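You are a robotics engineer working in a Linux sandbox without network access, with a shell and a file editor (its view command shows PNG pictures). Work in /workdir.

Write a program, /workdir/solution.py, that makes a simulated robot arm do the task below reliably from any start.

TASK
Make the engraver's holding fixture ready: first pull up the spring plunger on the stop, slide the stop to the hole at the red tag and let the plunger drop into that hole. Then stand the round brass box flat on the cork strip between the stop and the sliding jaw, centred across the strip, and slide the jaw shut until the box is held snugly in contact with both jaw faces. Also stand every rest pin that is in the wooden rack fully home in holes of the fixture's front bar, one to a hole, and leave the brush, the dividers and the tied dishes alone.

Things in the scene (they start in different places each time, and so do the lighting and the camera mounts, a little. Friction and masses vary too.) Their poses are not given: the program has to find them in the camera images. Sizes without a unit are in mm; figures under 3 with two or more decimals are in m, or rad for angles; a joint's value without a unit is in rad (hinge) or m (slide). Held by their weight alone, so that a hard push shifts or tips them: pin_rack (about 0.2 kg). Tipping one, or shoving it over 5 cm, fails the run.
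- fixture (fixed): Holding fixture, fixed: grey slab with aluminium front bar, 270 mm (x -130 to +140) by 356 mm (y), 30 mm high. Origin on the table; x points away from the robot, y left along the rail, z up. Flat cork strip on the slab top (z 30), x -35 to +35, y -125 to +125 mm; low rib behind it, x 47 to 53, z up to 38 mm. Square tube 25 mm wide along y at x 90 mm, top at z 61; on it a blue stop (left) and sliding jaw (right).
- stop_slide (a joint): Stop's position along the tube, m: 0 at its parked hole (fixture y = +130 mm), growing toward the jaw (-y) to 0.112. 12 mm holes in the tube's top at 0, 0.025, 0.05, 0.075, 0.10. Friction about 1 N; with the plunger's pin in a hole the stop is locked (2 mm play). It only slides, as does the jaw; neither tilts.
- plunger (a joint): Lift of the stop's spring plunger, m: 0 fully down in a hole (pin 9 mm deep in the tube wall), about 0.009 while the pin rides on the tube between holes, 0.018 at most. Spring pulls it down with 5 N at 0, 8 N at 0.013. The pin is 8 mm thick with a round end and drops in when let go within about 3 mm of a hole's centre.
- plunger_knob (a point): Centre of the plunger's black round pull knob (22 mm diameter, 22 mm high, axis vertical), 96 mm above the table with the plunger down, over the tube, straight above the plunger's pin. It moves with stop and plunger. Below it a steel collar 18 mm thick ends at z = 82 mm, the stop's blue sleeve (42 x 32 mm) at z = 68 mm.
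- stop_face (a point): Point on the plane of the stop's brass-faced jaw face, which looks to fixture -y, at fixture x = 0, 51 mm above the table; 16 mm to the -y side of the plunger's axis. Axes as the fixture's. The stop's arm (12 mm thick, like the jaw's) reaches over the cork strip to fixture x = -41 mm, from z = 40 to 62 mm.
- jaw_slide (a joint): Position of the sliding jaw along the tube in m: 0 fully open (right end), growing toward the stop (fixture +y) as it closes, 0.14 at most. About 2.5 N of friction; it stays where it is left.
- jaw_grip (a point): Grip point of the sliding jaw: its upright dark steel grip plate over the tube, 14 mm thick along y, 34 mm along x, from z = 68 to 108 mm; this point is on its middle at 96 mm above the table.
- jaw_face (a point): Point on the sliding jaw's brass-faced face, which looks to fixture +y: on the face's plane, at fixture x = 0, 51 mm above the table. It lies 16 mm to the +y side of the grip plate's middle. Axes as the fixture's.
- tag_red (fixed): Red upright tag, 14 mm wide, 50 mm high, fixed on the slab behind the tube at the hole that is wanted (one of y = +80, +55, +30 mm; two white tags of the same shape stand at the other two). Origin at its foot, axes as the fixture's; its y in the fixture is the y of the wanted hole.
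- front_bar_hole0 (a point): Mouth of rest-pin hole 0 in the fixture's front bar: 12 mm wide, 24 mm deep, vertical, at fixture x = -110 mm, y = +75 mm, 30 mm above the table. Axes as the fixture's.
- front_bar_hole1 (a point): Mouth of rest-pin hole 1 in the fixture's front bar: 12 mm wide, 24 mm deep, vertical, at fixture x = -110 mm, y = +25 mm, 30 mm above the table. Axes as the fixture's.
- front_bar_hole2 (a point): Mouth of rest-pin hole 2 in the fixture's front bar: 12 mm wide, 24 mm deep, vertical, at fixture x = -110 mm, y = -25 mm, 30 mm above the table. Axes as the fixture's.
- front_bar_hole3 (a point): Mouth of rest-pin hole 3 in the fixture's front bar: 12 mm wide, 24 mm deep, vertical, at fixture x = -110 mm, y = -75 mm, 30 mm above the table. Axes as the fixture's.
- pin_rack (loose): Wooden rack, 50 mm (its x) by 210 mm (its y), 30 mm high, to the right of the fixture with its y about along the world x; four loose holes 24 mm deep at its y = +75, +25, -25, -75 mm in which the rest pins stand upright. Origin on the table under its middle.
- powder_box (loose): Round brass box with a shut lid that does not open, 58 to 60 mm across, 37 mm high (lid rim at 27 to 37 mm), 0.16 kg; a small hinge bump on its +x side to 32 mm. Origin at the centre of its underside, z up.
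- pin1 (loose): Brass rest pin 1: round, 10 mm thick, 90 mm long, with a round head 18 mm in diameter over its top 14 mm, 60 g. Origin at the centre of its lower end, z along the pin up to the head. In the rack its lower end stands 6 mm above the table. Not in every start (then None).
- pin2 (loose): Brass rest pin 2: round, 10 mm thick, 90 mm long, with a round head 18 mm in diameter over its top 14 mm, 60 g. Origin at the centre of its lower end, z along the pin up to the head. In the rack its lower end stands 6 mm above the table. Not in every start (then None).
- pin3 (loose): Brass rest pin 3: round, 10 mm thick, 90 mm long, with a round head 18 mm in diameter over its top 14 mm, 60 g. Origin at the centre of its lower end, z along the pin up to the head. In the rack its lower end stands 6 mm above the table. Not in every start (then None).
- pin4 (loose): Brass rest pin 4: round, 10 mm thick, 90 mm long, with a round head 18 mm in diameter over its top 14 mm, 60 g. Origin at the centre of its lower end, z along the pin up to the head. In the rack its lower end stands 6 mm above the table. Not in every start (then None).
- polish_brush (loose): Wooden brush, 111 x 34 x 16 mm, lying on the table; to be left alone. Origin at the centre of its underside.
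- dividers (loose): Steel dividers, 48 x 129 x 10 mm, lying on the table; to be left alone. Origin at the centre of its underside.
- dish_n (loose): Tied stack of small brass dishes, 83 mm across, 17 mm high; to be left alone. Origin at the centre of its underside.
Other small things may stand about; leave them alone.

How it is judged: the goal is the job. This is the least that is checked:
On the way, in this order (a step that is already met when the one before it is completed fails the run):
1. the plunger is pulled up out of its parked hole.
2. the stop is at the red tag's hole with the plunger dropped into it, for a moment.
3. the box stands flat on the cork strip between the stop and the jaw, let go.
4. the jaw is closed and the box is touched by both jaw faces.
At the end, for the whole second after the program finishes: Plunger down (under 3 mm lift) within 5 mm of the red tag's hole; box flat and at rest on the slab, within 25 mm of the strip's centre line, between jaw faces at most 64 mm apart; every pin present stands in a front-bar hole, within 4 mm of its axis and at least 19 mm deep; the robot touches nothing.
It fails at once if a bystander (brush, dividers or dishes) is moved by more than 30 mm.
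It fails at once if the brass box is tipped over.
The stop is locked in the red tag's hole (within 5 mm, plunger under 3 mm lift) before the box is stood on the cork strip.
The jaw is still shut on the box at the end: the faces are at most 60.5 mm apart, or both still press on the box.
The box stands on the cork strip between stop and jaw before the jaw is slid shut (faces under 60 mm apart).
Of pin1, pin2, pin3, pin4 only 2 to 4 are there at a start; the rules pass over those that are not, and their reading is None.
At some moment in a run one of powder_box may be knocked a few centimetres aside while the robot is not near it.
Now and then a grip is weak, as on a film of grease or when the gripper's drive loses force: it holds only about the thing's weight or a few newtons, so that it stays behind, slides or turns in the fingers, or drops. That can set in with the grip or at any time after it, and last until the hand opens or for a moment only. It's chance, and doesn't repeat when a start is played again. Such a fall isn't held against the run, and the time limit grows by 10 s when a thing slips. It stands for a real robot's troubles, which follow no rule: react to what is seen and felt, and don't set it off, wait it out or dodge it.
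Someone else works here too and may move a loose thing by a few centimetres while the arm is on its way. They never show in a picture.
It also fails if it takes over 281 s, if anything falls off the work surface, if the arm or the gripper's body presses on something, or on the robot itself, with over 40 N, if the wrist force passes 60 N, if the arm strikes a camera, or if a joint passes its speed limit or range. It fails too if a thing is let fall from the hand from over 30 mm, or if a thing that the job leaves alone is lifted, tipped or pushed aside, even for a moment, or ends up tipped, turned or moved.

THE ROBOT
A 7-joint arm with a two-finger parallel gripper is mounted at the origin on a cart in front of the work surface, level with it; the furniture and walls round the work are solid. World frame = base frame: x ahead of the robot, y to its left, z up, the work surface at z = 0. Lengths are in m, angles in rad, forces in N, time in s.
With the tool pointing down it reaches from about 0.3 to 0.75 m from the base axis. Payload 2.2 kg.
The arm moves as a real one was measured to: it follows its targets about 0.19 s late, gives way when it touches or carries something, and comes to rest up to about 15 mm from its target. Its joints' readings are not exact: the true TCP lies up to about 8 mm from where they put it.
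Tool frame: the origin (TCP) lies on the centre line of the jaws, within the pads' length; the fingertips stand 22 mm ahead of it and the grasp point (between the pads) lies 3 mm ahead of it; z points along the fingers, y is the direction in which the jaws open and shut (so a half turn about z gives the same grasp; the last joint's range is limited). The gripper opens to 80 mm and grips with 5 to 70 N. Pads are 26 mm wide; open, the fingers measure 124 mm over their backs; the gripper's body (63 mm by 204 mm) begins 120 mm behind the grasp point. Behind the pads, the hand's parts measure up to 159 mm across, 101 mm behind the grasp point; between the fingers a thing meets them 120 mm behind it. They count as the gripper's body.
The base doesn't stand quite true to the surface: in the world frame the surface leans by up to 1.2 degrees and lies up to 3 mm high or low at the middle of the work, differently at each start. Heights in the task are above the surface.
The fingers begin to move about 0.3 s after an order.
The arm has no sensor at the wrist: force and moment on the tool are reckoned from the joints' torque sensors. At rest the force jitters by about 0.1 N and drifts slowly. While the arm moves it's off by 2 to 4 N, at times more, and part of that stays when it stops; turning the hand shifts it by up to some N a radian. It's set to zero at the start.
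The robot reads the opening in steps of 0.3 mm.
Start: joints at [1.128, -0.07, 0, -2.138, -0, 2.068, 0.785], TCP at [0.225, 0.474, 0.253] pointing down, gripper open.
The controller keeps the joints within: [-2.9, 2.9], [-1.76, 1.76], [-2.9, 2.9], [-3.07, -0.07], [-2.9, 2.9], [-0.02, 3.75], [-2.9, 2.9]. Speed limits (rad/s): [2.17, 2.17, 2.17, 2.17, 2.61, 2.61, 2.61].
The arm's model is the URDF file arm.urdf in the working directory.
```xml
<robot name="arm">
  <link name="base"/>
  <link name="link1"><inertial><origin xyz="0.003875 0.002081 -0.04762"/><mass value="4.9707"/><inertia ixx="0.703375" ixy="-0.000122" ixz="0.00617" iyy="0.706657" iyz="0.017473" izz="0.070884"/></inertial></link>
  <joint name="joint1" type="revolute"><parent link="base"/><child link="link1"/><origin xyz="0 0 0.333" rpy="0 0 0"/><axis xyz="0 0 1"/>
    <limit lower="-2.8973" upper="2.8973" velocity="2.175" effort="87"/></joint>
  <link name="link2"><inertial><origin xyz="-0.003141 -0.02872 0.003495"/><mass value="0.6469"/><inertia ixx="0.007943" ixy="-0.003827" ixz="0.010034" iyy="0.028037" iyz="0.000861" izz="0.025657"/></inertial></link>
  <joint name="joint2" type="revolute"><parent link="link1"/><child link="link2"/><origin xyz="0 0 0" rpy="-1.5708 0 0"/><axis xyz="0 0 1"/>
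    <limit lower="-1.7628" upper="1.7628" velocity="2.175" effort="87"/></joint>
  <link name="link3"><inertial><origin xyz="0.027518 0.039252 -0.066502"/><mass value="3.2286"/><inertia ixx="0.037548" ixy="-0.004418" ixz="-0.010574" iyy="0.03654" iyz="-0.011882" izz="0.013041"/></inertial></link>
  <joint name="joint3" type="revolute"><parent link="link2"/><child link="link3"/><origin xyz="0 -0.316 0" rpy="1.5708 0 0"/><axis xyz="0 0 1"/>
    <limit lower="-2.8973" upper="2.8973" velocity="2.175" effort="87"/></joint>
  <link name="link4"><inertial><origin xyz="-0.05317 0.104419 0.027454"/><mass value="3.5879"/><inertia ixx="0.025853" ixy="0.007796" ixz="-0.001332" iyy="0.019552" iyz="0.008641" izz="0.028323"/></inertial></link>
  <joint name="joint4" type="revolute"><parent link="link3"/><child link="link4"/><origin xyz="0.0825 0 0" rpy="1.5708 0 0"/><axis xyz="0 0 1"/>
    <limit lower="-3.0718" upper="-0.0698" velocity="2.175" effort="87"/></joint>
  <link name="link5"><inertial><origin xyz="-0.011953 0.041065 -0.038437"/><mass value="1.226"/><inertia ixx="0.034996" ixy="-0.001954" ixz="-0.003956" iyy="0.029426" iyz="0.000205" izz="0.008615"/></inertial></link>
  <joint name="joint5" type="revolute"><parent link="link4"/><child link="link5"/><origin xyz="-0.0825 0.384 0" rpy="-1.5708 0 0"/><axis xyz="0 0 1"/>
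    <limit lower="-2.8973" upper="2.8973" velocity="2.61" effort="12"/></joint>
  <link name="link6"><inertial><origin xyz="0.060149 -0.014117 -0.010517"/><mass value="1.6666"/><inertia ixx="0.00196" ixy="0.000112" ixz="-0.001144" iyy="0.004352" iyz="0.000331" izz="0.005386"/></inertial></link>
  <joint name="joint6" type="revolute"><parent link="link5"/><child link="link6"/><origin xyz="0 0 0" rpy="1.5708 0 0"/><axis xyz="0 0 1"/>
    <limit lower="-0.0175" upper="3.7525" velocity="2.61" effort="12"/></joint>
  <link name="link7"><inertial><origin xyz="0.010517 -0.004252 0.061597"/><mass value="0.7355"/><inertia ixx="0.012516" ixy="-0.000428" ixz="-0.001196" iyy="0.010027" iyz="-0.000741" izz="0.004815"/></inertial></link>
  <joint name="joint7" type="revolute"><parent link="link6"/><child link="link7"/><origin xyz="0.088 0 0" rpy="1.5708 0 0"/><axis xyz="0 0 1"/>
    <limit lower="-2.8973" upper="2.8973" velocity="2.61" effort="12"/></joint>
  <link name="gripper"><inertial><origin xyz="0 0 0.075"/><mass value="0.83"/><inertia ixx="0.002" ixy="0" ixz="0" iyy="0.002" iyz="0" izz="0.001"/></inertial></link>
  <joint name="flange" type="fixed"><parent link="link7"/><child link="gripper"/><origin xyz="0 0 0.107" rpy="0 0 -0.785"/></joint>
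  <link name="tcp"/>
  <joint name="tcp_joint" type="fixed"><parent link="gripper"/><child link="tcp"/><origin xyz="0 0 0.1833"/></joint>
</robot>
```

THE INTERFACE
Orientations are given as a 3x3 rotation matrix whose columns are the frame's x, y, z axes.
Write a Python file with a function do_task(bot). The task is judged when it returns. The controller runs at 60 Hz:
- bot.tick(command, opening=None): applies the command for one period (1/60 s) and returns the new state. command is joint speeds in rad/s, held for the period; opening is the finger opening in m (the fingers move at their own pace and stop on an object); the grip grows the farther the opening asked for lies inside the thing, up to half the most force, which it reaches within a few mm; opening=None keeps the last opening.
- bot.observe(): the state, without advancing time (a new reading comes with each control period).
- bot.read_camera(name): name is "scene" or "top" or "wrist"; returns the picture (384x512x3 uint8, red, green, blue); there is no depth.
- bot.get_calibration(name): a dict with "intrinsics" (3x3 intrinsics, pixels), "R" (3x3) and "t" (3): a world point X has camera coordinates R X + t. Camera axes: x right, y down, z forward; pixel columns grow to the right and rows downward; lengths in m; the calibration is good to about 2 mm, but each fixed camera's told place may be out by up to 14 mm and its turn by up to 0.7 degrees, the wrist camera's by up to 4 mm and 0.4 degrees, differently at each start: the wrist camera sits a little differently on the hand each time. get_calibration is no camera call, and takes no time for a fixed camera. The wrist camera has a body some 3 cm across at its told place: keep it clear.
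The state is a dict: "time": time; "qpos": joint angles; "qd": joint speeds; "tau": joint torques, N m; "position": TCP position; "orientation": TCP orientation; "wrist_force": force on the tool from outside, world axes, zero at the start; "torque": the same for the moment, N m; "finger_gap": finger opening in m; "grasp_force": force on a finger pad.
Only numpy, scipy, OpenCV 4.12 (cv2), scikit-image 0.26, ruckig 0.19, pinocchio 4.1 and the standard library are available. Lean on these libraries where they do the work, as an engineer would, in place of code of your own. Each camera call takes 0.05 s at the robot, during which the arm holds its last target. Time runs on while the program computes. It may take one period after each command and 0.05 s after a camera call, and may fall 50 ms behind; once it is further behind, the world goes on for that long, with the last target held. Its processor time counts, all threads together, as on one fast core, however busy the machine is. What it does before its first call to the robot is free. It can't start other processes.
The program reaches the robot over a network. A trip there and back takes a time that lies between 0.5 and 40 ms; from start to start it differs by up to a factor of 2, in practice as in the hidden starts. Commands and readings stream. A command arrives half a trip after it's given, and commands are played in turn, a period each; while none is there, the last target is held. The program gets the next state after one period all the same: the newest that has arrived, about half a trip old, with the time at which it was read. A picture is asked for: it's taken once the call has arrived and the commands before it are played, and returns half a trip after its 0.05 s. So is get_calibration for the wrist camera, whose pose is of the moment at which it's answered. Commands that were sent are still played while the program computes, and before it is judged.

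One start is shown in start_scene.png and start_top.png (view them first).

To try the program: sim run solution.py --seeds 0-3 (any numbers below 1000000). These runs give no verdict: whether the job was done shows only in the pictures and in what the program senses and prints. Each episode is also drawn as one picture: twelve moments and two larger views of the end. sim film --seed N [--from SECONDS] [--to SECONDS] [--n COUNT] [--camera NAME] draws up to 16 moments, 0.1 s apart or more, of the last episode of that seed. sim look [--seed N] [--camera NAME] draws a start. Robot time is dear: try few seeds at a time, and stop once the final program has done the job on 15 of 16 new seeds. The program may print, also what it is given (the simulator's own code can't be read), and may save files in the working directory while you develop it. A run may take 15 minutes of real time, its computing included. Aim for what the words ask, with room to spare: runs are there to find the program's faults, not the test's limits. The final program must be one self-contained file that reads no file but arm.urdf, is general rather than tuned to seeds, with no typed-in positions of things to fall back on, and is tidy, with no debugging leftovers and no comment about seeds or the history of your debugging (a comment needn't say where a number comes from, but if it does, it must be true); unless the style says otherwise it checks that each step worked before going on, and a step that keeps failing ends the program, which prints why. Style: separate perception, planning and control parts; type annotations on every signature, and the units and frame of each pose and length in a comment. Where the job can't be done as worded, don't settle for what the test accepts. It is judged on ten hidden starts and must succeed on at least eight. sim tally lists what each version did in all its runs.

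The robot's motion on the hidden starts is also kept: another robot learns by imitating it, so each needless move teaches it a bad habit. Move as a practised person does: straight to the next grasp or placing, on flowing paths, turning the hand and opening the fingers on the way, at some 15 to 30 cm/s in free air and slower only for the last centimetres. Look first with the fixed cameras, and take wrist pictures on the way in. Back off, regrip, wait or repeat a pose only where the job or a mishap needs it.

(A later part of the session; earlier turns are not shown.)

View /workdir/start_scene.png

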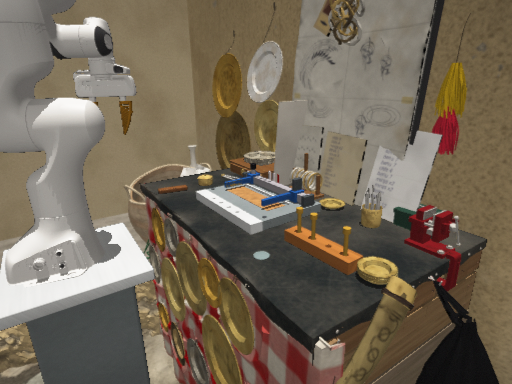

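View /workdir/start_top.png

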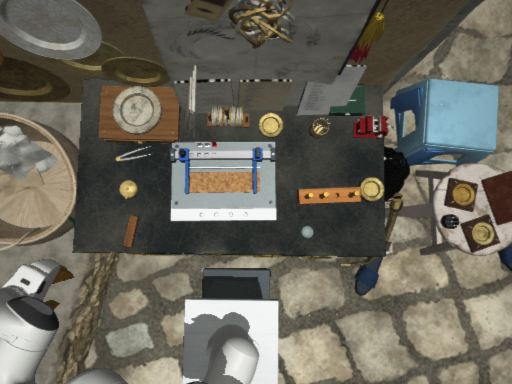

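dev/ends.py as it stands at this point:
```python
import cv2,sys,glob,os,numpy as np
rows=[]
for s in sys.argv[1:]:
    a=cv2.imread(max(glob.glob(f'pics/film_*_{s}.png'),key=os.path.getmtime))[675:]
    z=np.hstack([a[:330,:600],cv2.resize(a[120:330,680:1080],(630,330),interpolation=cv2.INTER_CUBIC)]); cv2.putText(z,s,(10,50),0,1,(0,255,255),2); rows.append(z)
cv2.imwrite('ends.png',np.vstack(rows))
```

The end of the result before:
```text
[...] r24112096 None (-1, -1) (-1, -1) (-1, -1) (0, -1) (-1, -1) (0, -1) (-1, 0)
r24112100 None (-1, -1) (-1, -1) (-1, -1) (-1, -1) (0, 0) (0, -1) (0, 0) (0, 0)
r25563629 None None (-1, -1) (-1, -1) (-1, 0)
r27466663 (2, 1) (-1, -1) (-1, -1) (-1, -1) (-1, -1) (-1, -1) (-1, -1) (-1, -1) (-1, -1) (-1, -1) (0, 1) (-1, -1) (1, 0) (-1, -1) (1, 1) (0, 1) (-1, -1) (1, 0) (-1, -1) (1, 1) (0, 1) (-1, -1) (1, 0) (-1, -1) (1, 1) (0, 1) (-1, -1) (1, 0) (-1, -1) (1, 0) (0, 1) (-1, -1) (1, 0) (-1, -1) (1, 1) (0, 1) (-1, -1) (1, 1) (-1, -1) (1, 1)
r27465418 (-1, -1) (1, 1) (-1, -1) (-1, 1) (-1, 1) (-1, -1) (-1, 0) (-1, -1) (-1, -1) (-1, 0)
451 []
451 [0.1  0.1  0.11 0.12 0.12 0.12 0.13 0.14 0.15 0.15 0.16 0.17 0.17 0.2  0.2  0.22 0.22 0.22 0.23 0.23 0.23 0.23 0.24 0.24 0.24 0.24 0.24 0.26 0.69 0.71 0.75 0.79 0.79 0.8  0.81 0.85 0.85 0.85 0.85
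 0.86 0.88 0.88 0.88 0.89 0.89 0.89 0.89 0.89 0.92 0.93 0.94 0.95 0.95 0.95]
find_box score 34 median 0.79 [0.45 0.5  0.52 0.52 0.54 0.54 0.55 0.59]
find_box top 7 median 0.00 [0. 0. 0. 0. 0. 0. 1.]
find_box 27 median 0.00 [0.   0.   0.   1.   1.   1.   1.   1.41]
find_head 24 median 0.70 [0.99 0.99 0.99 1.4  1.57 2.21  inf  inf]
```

```bash
cd /workdir && md5sum solution.py && sim run solution.py --seeds 120-125 | grep -v drawn && python dev/ends.py 120 121 122 123 124 125
```

View /workdir/ends.png

```text
3f86e12a04ad5150b67e77097ef15071  solution.py
seed 120: ran (51.78 s, 0.05 s of it while the program computed)
  peaks (forces smoothed over 0.04 s; joint_speed as a share of its limit): {'wrist_N': 15.05, 'joint_speed': 0.59}
  printed:
    the grip gave way on lifting
    done: stop locked, box clamped, 4 pins in the front bar
seed 121: ran (34.5 s, 0.06 s of it while the program computed)
  peaks (forces smoothed over 0.04 s; joint_speed as a share of its limit): {'wrist_N': 11.89, 'joint_speed': 0.46}; upsets: ['powder_box was moved 15 mm at 8.2 s']
  printed:
    done: stop locked, box clamped, 2 pins in the front bar
seed 122: ran (37.27 s, 0.06 s of it while the program computed)
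  peaks (forces smoothed over 0.04 s; joint_speed as a share of its limit): {'wrist_N': 12.15, 'joint_speed': 0.52}; upsets: ['powder_box was moved 25 mm at 7.7 s']
  printed:
    the grip gave way on lifting
    done: stop locked, box clamped, 2 pins in the front bar
seed 123: ran (34.39 s, 0.07 s of it while the program computed)
  peaks (forces smoothed over 0.04 s; joint_speed as a share of its limit): {'wrist_N': 11.44, 'joint_speed': 0.53}; upsets: ['powder_box was moved 18 mm at 1.3 s']
  printed:
    done: stop locked, box clamped, 2 pins in the front bar
seed 124: ran (38.47 s, 0.06 s of it while the program computed)
  peaks (forces smoothed over 0.04 s; joint_speed as a share of its limit): {'wrist_N': 10.89, 'joint_speed': 0.57}
  printed:
    the grip gave way on lifting
    the box is not on the cork yet
    done: stop locked, box clamped, 2 pins in the front bar
seed 125: ran (40.59 s, 0.05 s of it while the program computed)
  peaks (forces smoothed over 0.04 s; joint_speed as a share of its limit): {'wrist_N': 11.78, 'joint_speed': 0.39}; upsets: ['powder_box was moved 32 mm at 7.9 s']
  printed:
    done: stop locked, box clamped, 3 pins in the front bar
6 run
```

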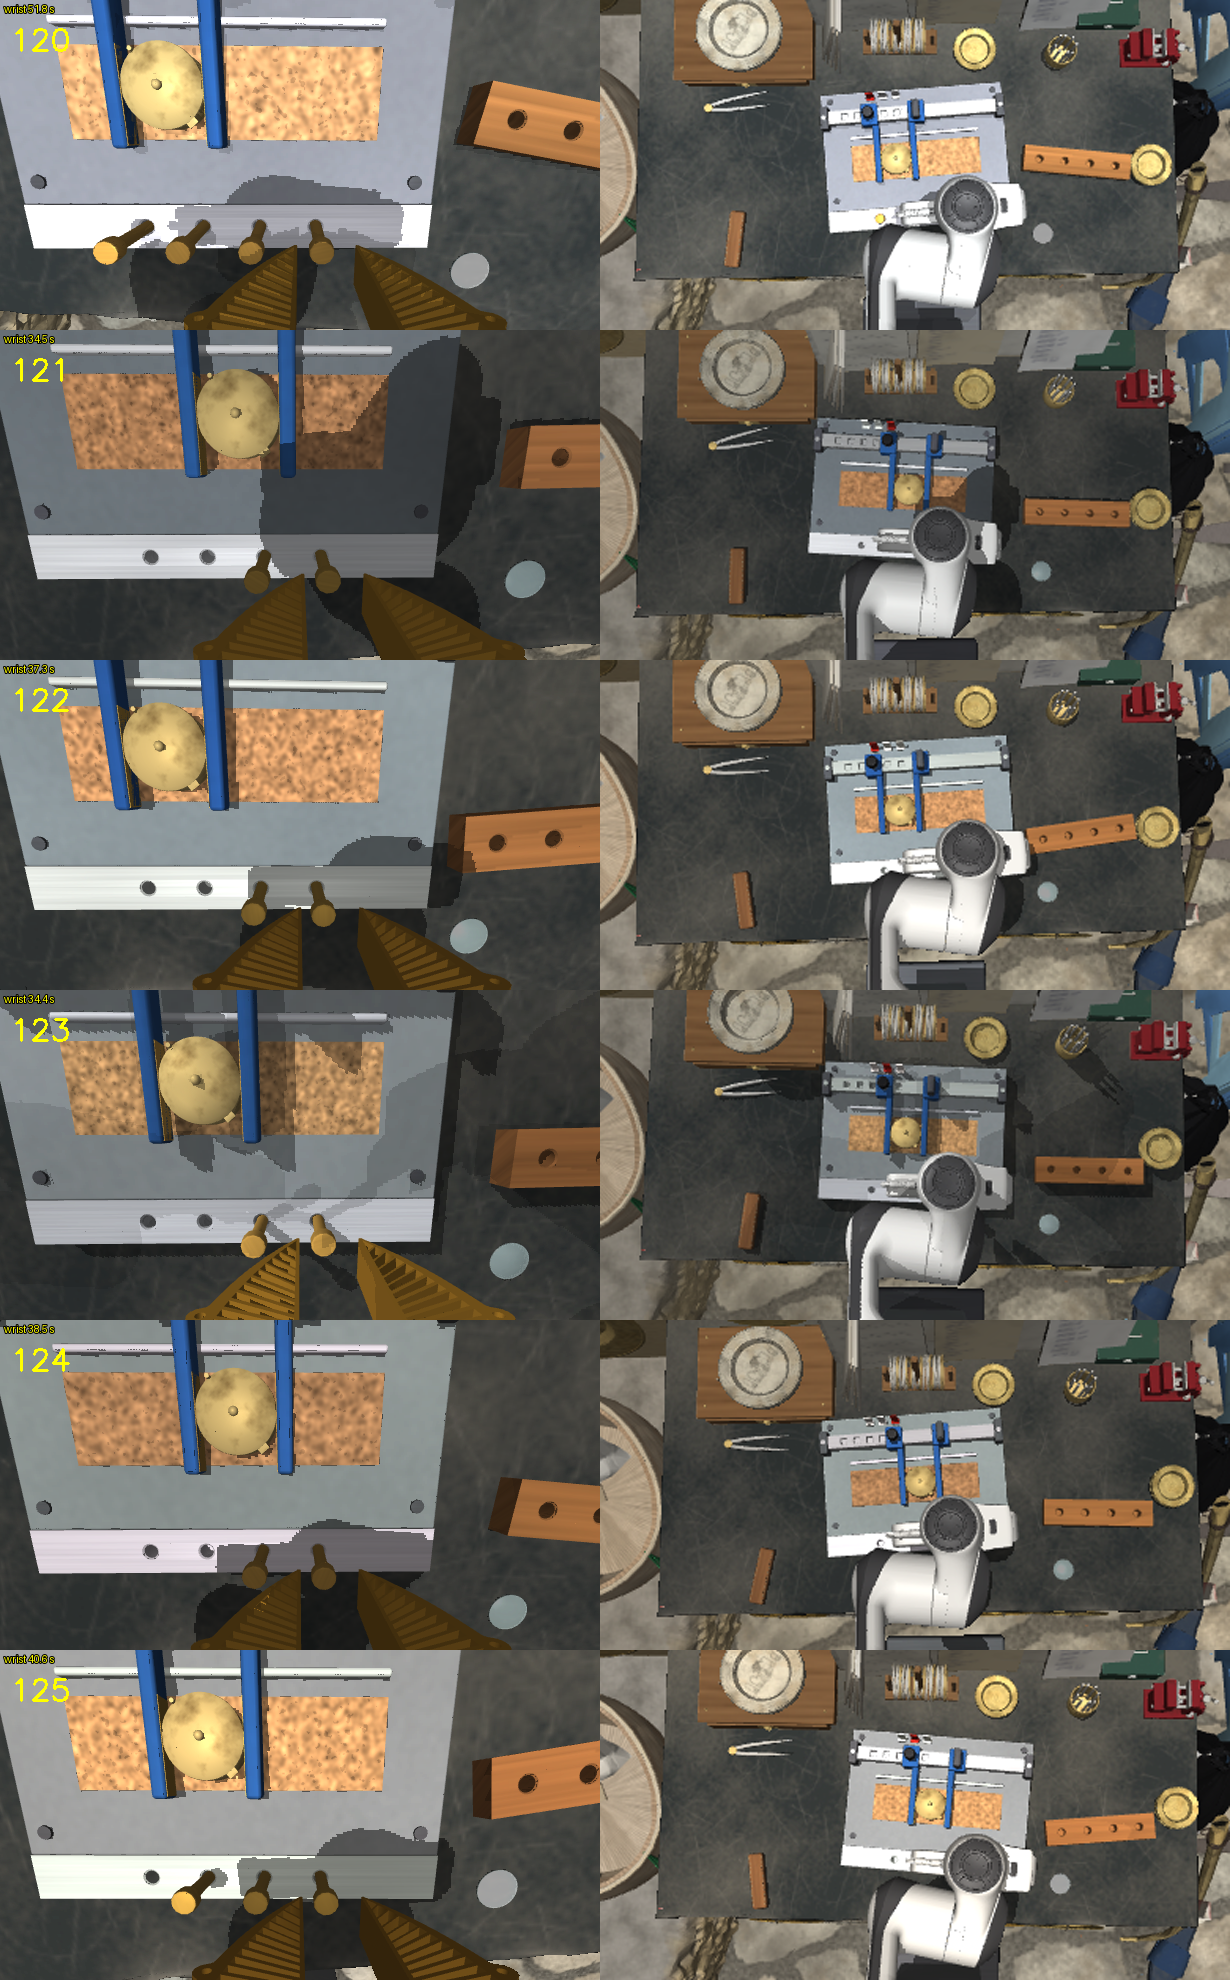

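```bash
cd /workdir && sim run solution.py --seeds 126-130 | grep -v drawn && python dev/ends.py 126 127 128 129 130
```

View /workdir/ends.png

```text
seed 126: ran (50.16 s)
  peaks (forces smoothed over 0.04 s; joint_speed as a share of its limit): {'wrist_N': 11.62, 'joint_speed': 0.41}; upsets: ['powder_box was moved 18 mm at 8.2 s', 'powder_box knocked at 20.2 s']
  printed:
    done: stop locked, box clamped, 4 pins in the front bar
seed 127: ran (34.99 s)
  peaks (forces smoothed over 0.04 s; joint_speed as a share of its limit): {'wrist_N': 10.42, 'joint_speed': 0.66}
  printed:
    done: stop locked, box clamped, 2 pins in the front bar
seed 128: ran (49.09 s, 0.1 s of it while the program computed)
  peaks (forces smoothed over 0.04 s; joint_speed as a share of its limit): {'wrist_N': 10.48, 'joint_speed': 0.46}
  printed:
    done: stop locked, box clamped, 4 pins in the front bar
seed 129: ran (50.5 s, 0.07 s of it while the program computed)
  peaks (forces smoothed over 0.04 s; joint_speed as a share of its limit): {'wrist_N': 10.88, 'joint_speed': 0.6}; upsets: ['powder_box knocked at 35.1 s']
  printed:
    the grip gave way on lifting
    the box is not on the cork yet
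    the grip gave way on lifting
    the box is not on the cork yet
    done: stop locked, box clamped, 3 pins in the front bar
seed 130: ran (48.98 s, 0.06 s of it while the program computed)
  peaks (forces smoothed over 0.04 s; joint_speed as a share of its limit): {'wrist_N': 10.54, 'joint_speed': 0.41}; upsets: ['powder_box was moved 34 mm at 1.6 s', 'powder_box knocked at 20.4 s']
  printed:
    done: stop locked, box clamped, 4 pins in the front bar
5 run
```

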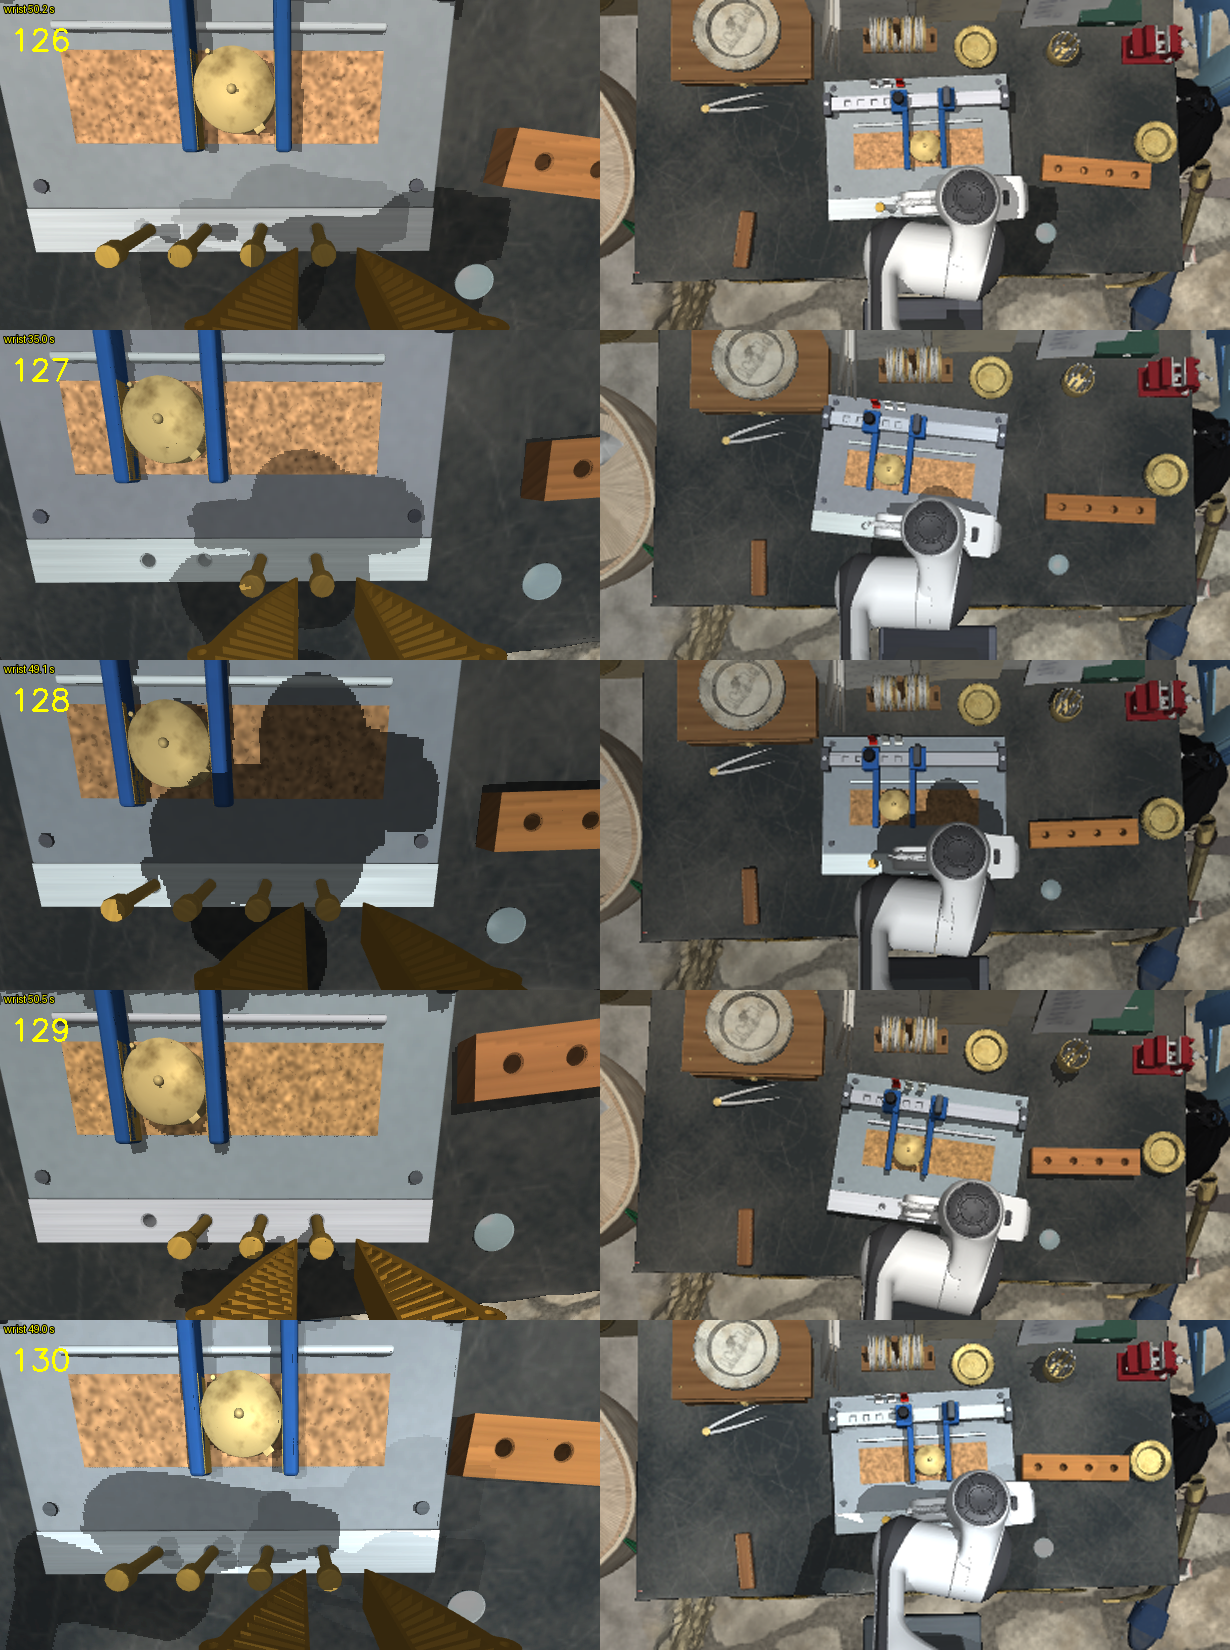

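```bash
cd /workdir && sim run solution.py --seeds 131-135 | grep -v drawn && python dev/ends.py 131 132 133 134 135; sim tally | tail -16; md5sum solution.py; grep -n -i "seed\|debug\|todo\|open(" solution.py; grep -n "print(" solution.py
```

View /workdir/ends.png

```text
seed 131: ran (41.72 s)
  peaks (forces smoothed over 0.04 s; joint_speed as a share of its limit): {'wrist_N': 12.08, 'joint_speed': 0.61}; upsets: ['powder_box knocked at 20.3 s']
  printed:
    done: stop locked, box clamped, 3 pins in the front bar
seed 132: ran (41.5 s, 0.06 s of it while the program computed)
  peaks (forces smoothed over 0.04 s; joint_speed as a share of its limit): {'wrist_N': 10.41, 'joint_speed': 0.5}
  printed:
    done: stop locked, box clamped, 3 pins in the front bar
seed 133: ran (45.24 s, 0.06 s of it while the program computed)
  peaks (forces smoothed over 0.04 s; joint_speed as a share of its limit): {'wrist_N': 10.61, 'joint_speed': 0.48}; upsets: ['powder_box was moved 21 mm at 1.5 s']
  printed:
    the grip gave way on lifting
    done: stop locked, box clamped, 3 pins in the front bar
seed 134: ran (50.61 s, 0.07 s of it while the program computed)
  peaks (forces smoothed over 0.04 s; joint_speed as a share of its limit): {'wrist_N': 10.86, 'joint_speed': 0.61}; upsets: ['powder_box was moved 31 mm at 8.3 s', 'powder_box knocked at 19.8 s']
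  printed:
    done: stop locked, box clamped, 4 pins in the front bar
seed 135: ran (47.88 s, 0.05 s of it while the program computed)
  peaks (forces smoothed over 0.04 s; joint_speed as a share of its limit): {'wrist_N': 11.09, 'joint_speed': 0.41}; upsets: ['powder_box knocked at 26.5 s']
  printed:
    done: stop locked, box clamped, 4 pins in the front bar
5 run
versions 1-6: 9 runs
version 7, dev/run.py: 1 runs, on seeds 30; peak wrist force 13 N, highest fall 12 mm, largest shift of a thing to be left alone 0 mm
version 8, dev/run.py: 2 runs, on seeds 31-32; peak wrist force 12 N, highest fall 14 mm, largest shift of a thing to be left alone 0 mm
version 9, dev/run.py: 2 runs, on seeds 33-34; peak wrist force 13 N, highest fall 14 mm, largest shift of a thing to be left alone 0 mm
version 10, dev/run.py: 2 runs, on seeds 33-34; peak wrist force 12 N, highest fall 31 mm, largest shift of a thing to be left alone 0 mm
version 11, solution.py: 4 runs, on seeds 100-103; peak wrist force 12 N, highest fall 5 mm, largest shift of a thing to be left alone 0 mm
version 12, dev/run.py: 1 runs, on seeds 35; peak wrist force 11 N, highest fall 32 mm, largest shift of a thing to be left alone 3 mm
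version 13, dev/run.py: 1 runs, on seeds 36; peak wrist force 12 N, highest fall 8 mm, largest shift of a thing to be left alone 0 mm
version 14, solution.py: 4 runs, on seeds 104-107; peak wrist force 11 N, highest fall 0 mm, largest shift of a thing to be left alone 0 mm
version 15, dev/run.py: 1 runs, on seeds 106; peak wrist force 11 N, highest fall 0 mm, largest shift of a thing to be left alone 0 mm
version 16, solution.py: 10 runs, on seeds 110-119; peak wrist force 14 N, highest fall 0 mm, largest shift of a thing to be left alone 0 mm
version 17, dev/run.py: 2 runs, on seeds 115-116; peak wrist force 12 N, highest fall 0 mm, largest shift of a thing to be left alone 0 mm
version 18, solution.py as it stands: 16 runs, on seeds 120-135; peak wrist force 15 N, highest fall 0 mm, largest shift of a thing to be left alone 0 mm
3f86e12a04ad5150b67e77097ef15071  solution.py
1384:        print("the grip gave way on lifting")
1396:        print("the thing has slipped out of the hand")
1472:            print("the stop is not locked at the red tag yet")
1530:            print("the box is not on the cork yet")
1576:            print("the jaw is not shut on the box yet")
1628:            print("the pin has not gone into its hole yet")
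1641:            print("the hand has not got to a pin in the rack")
1738:            print("the last look shows something amiss")
1747:        print(f"done: stop locked, box clamped, {job.scene.in_bar.sum()} pins in the front bar")
1749:        print(f"gave up: {failure}")
```

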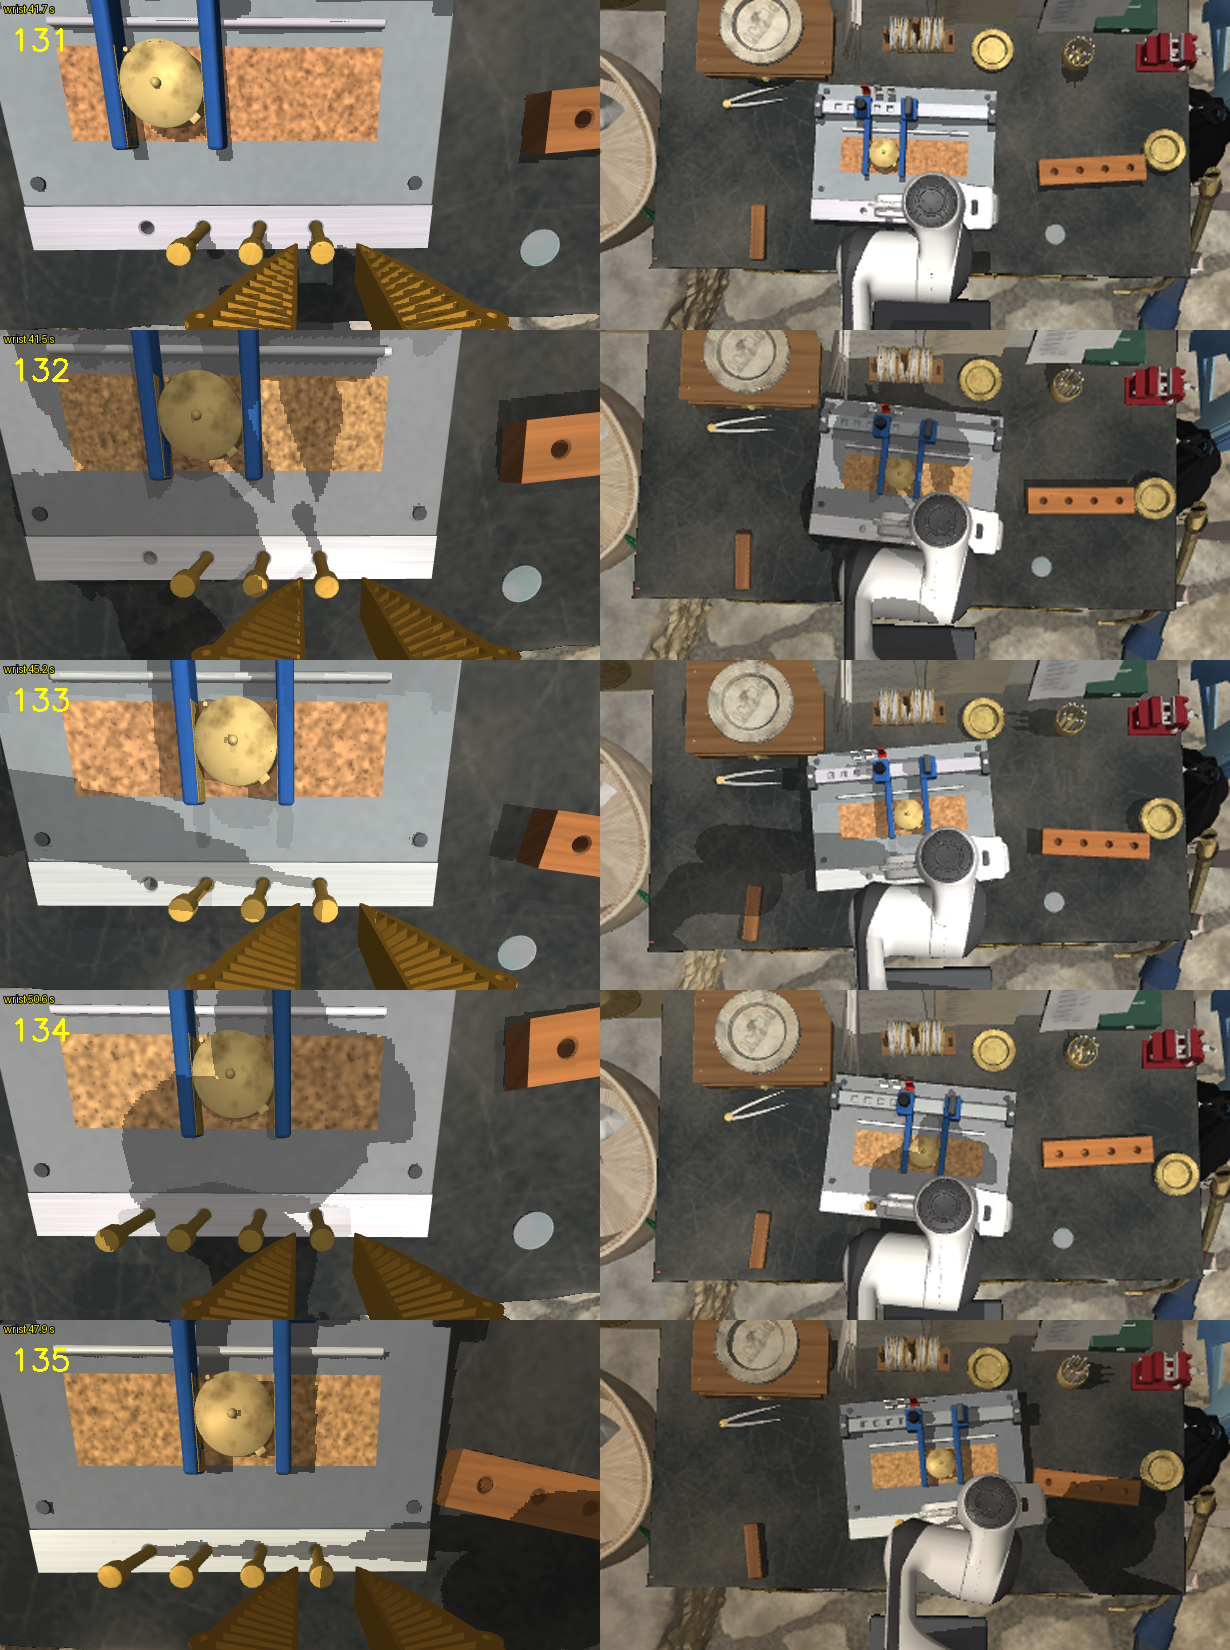

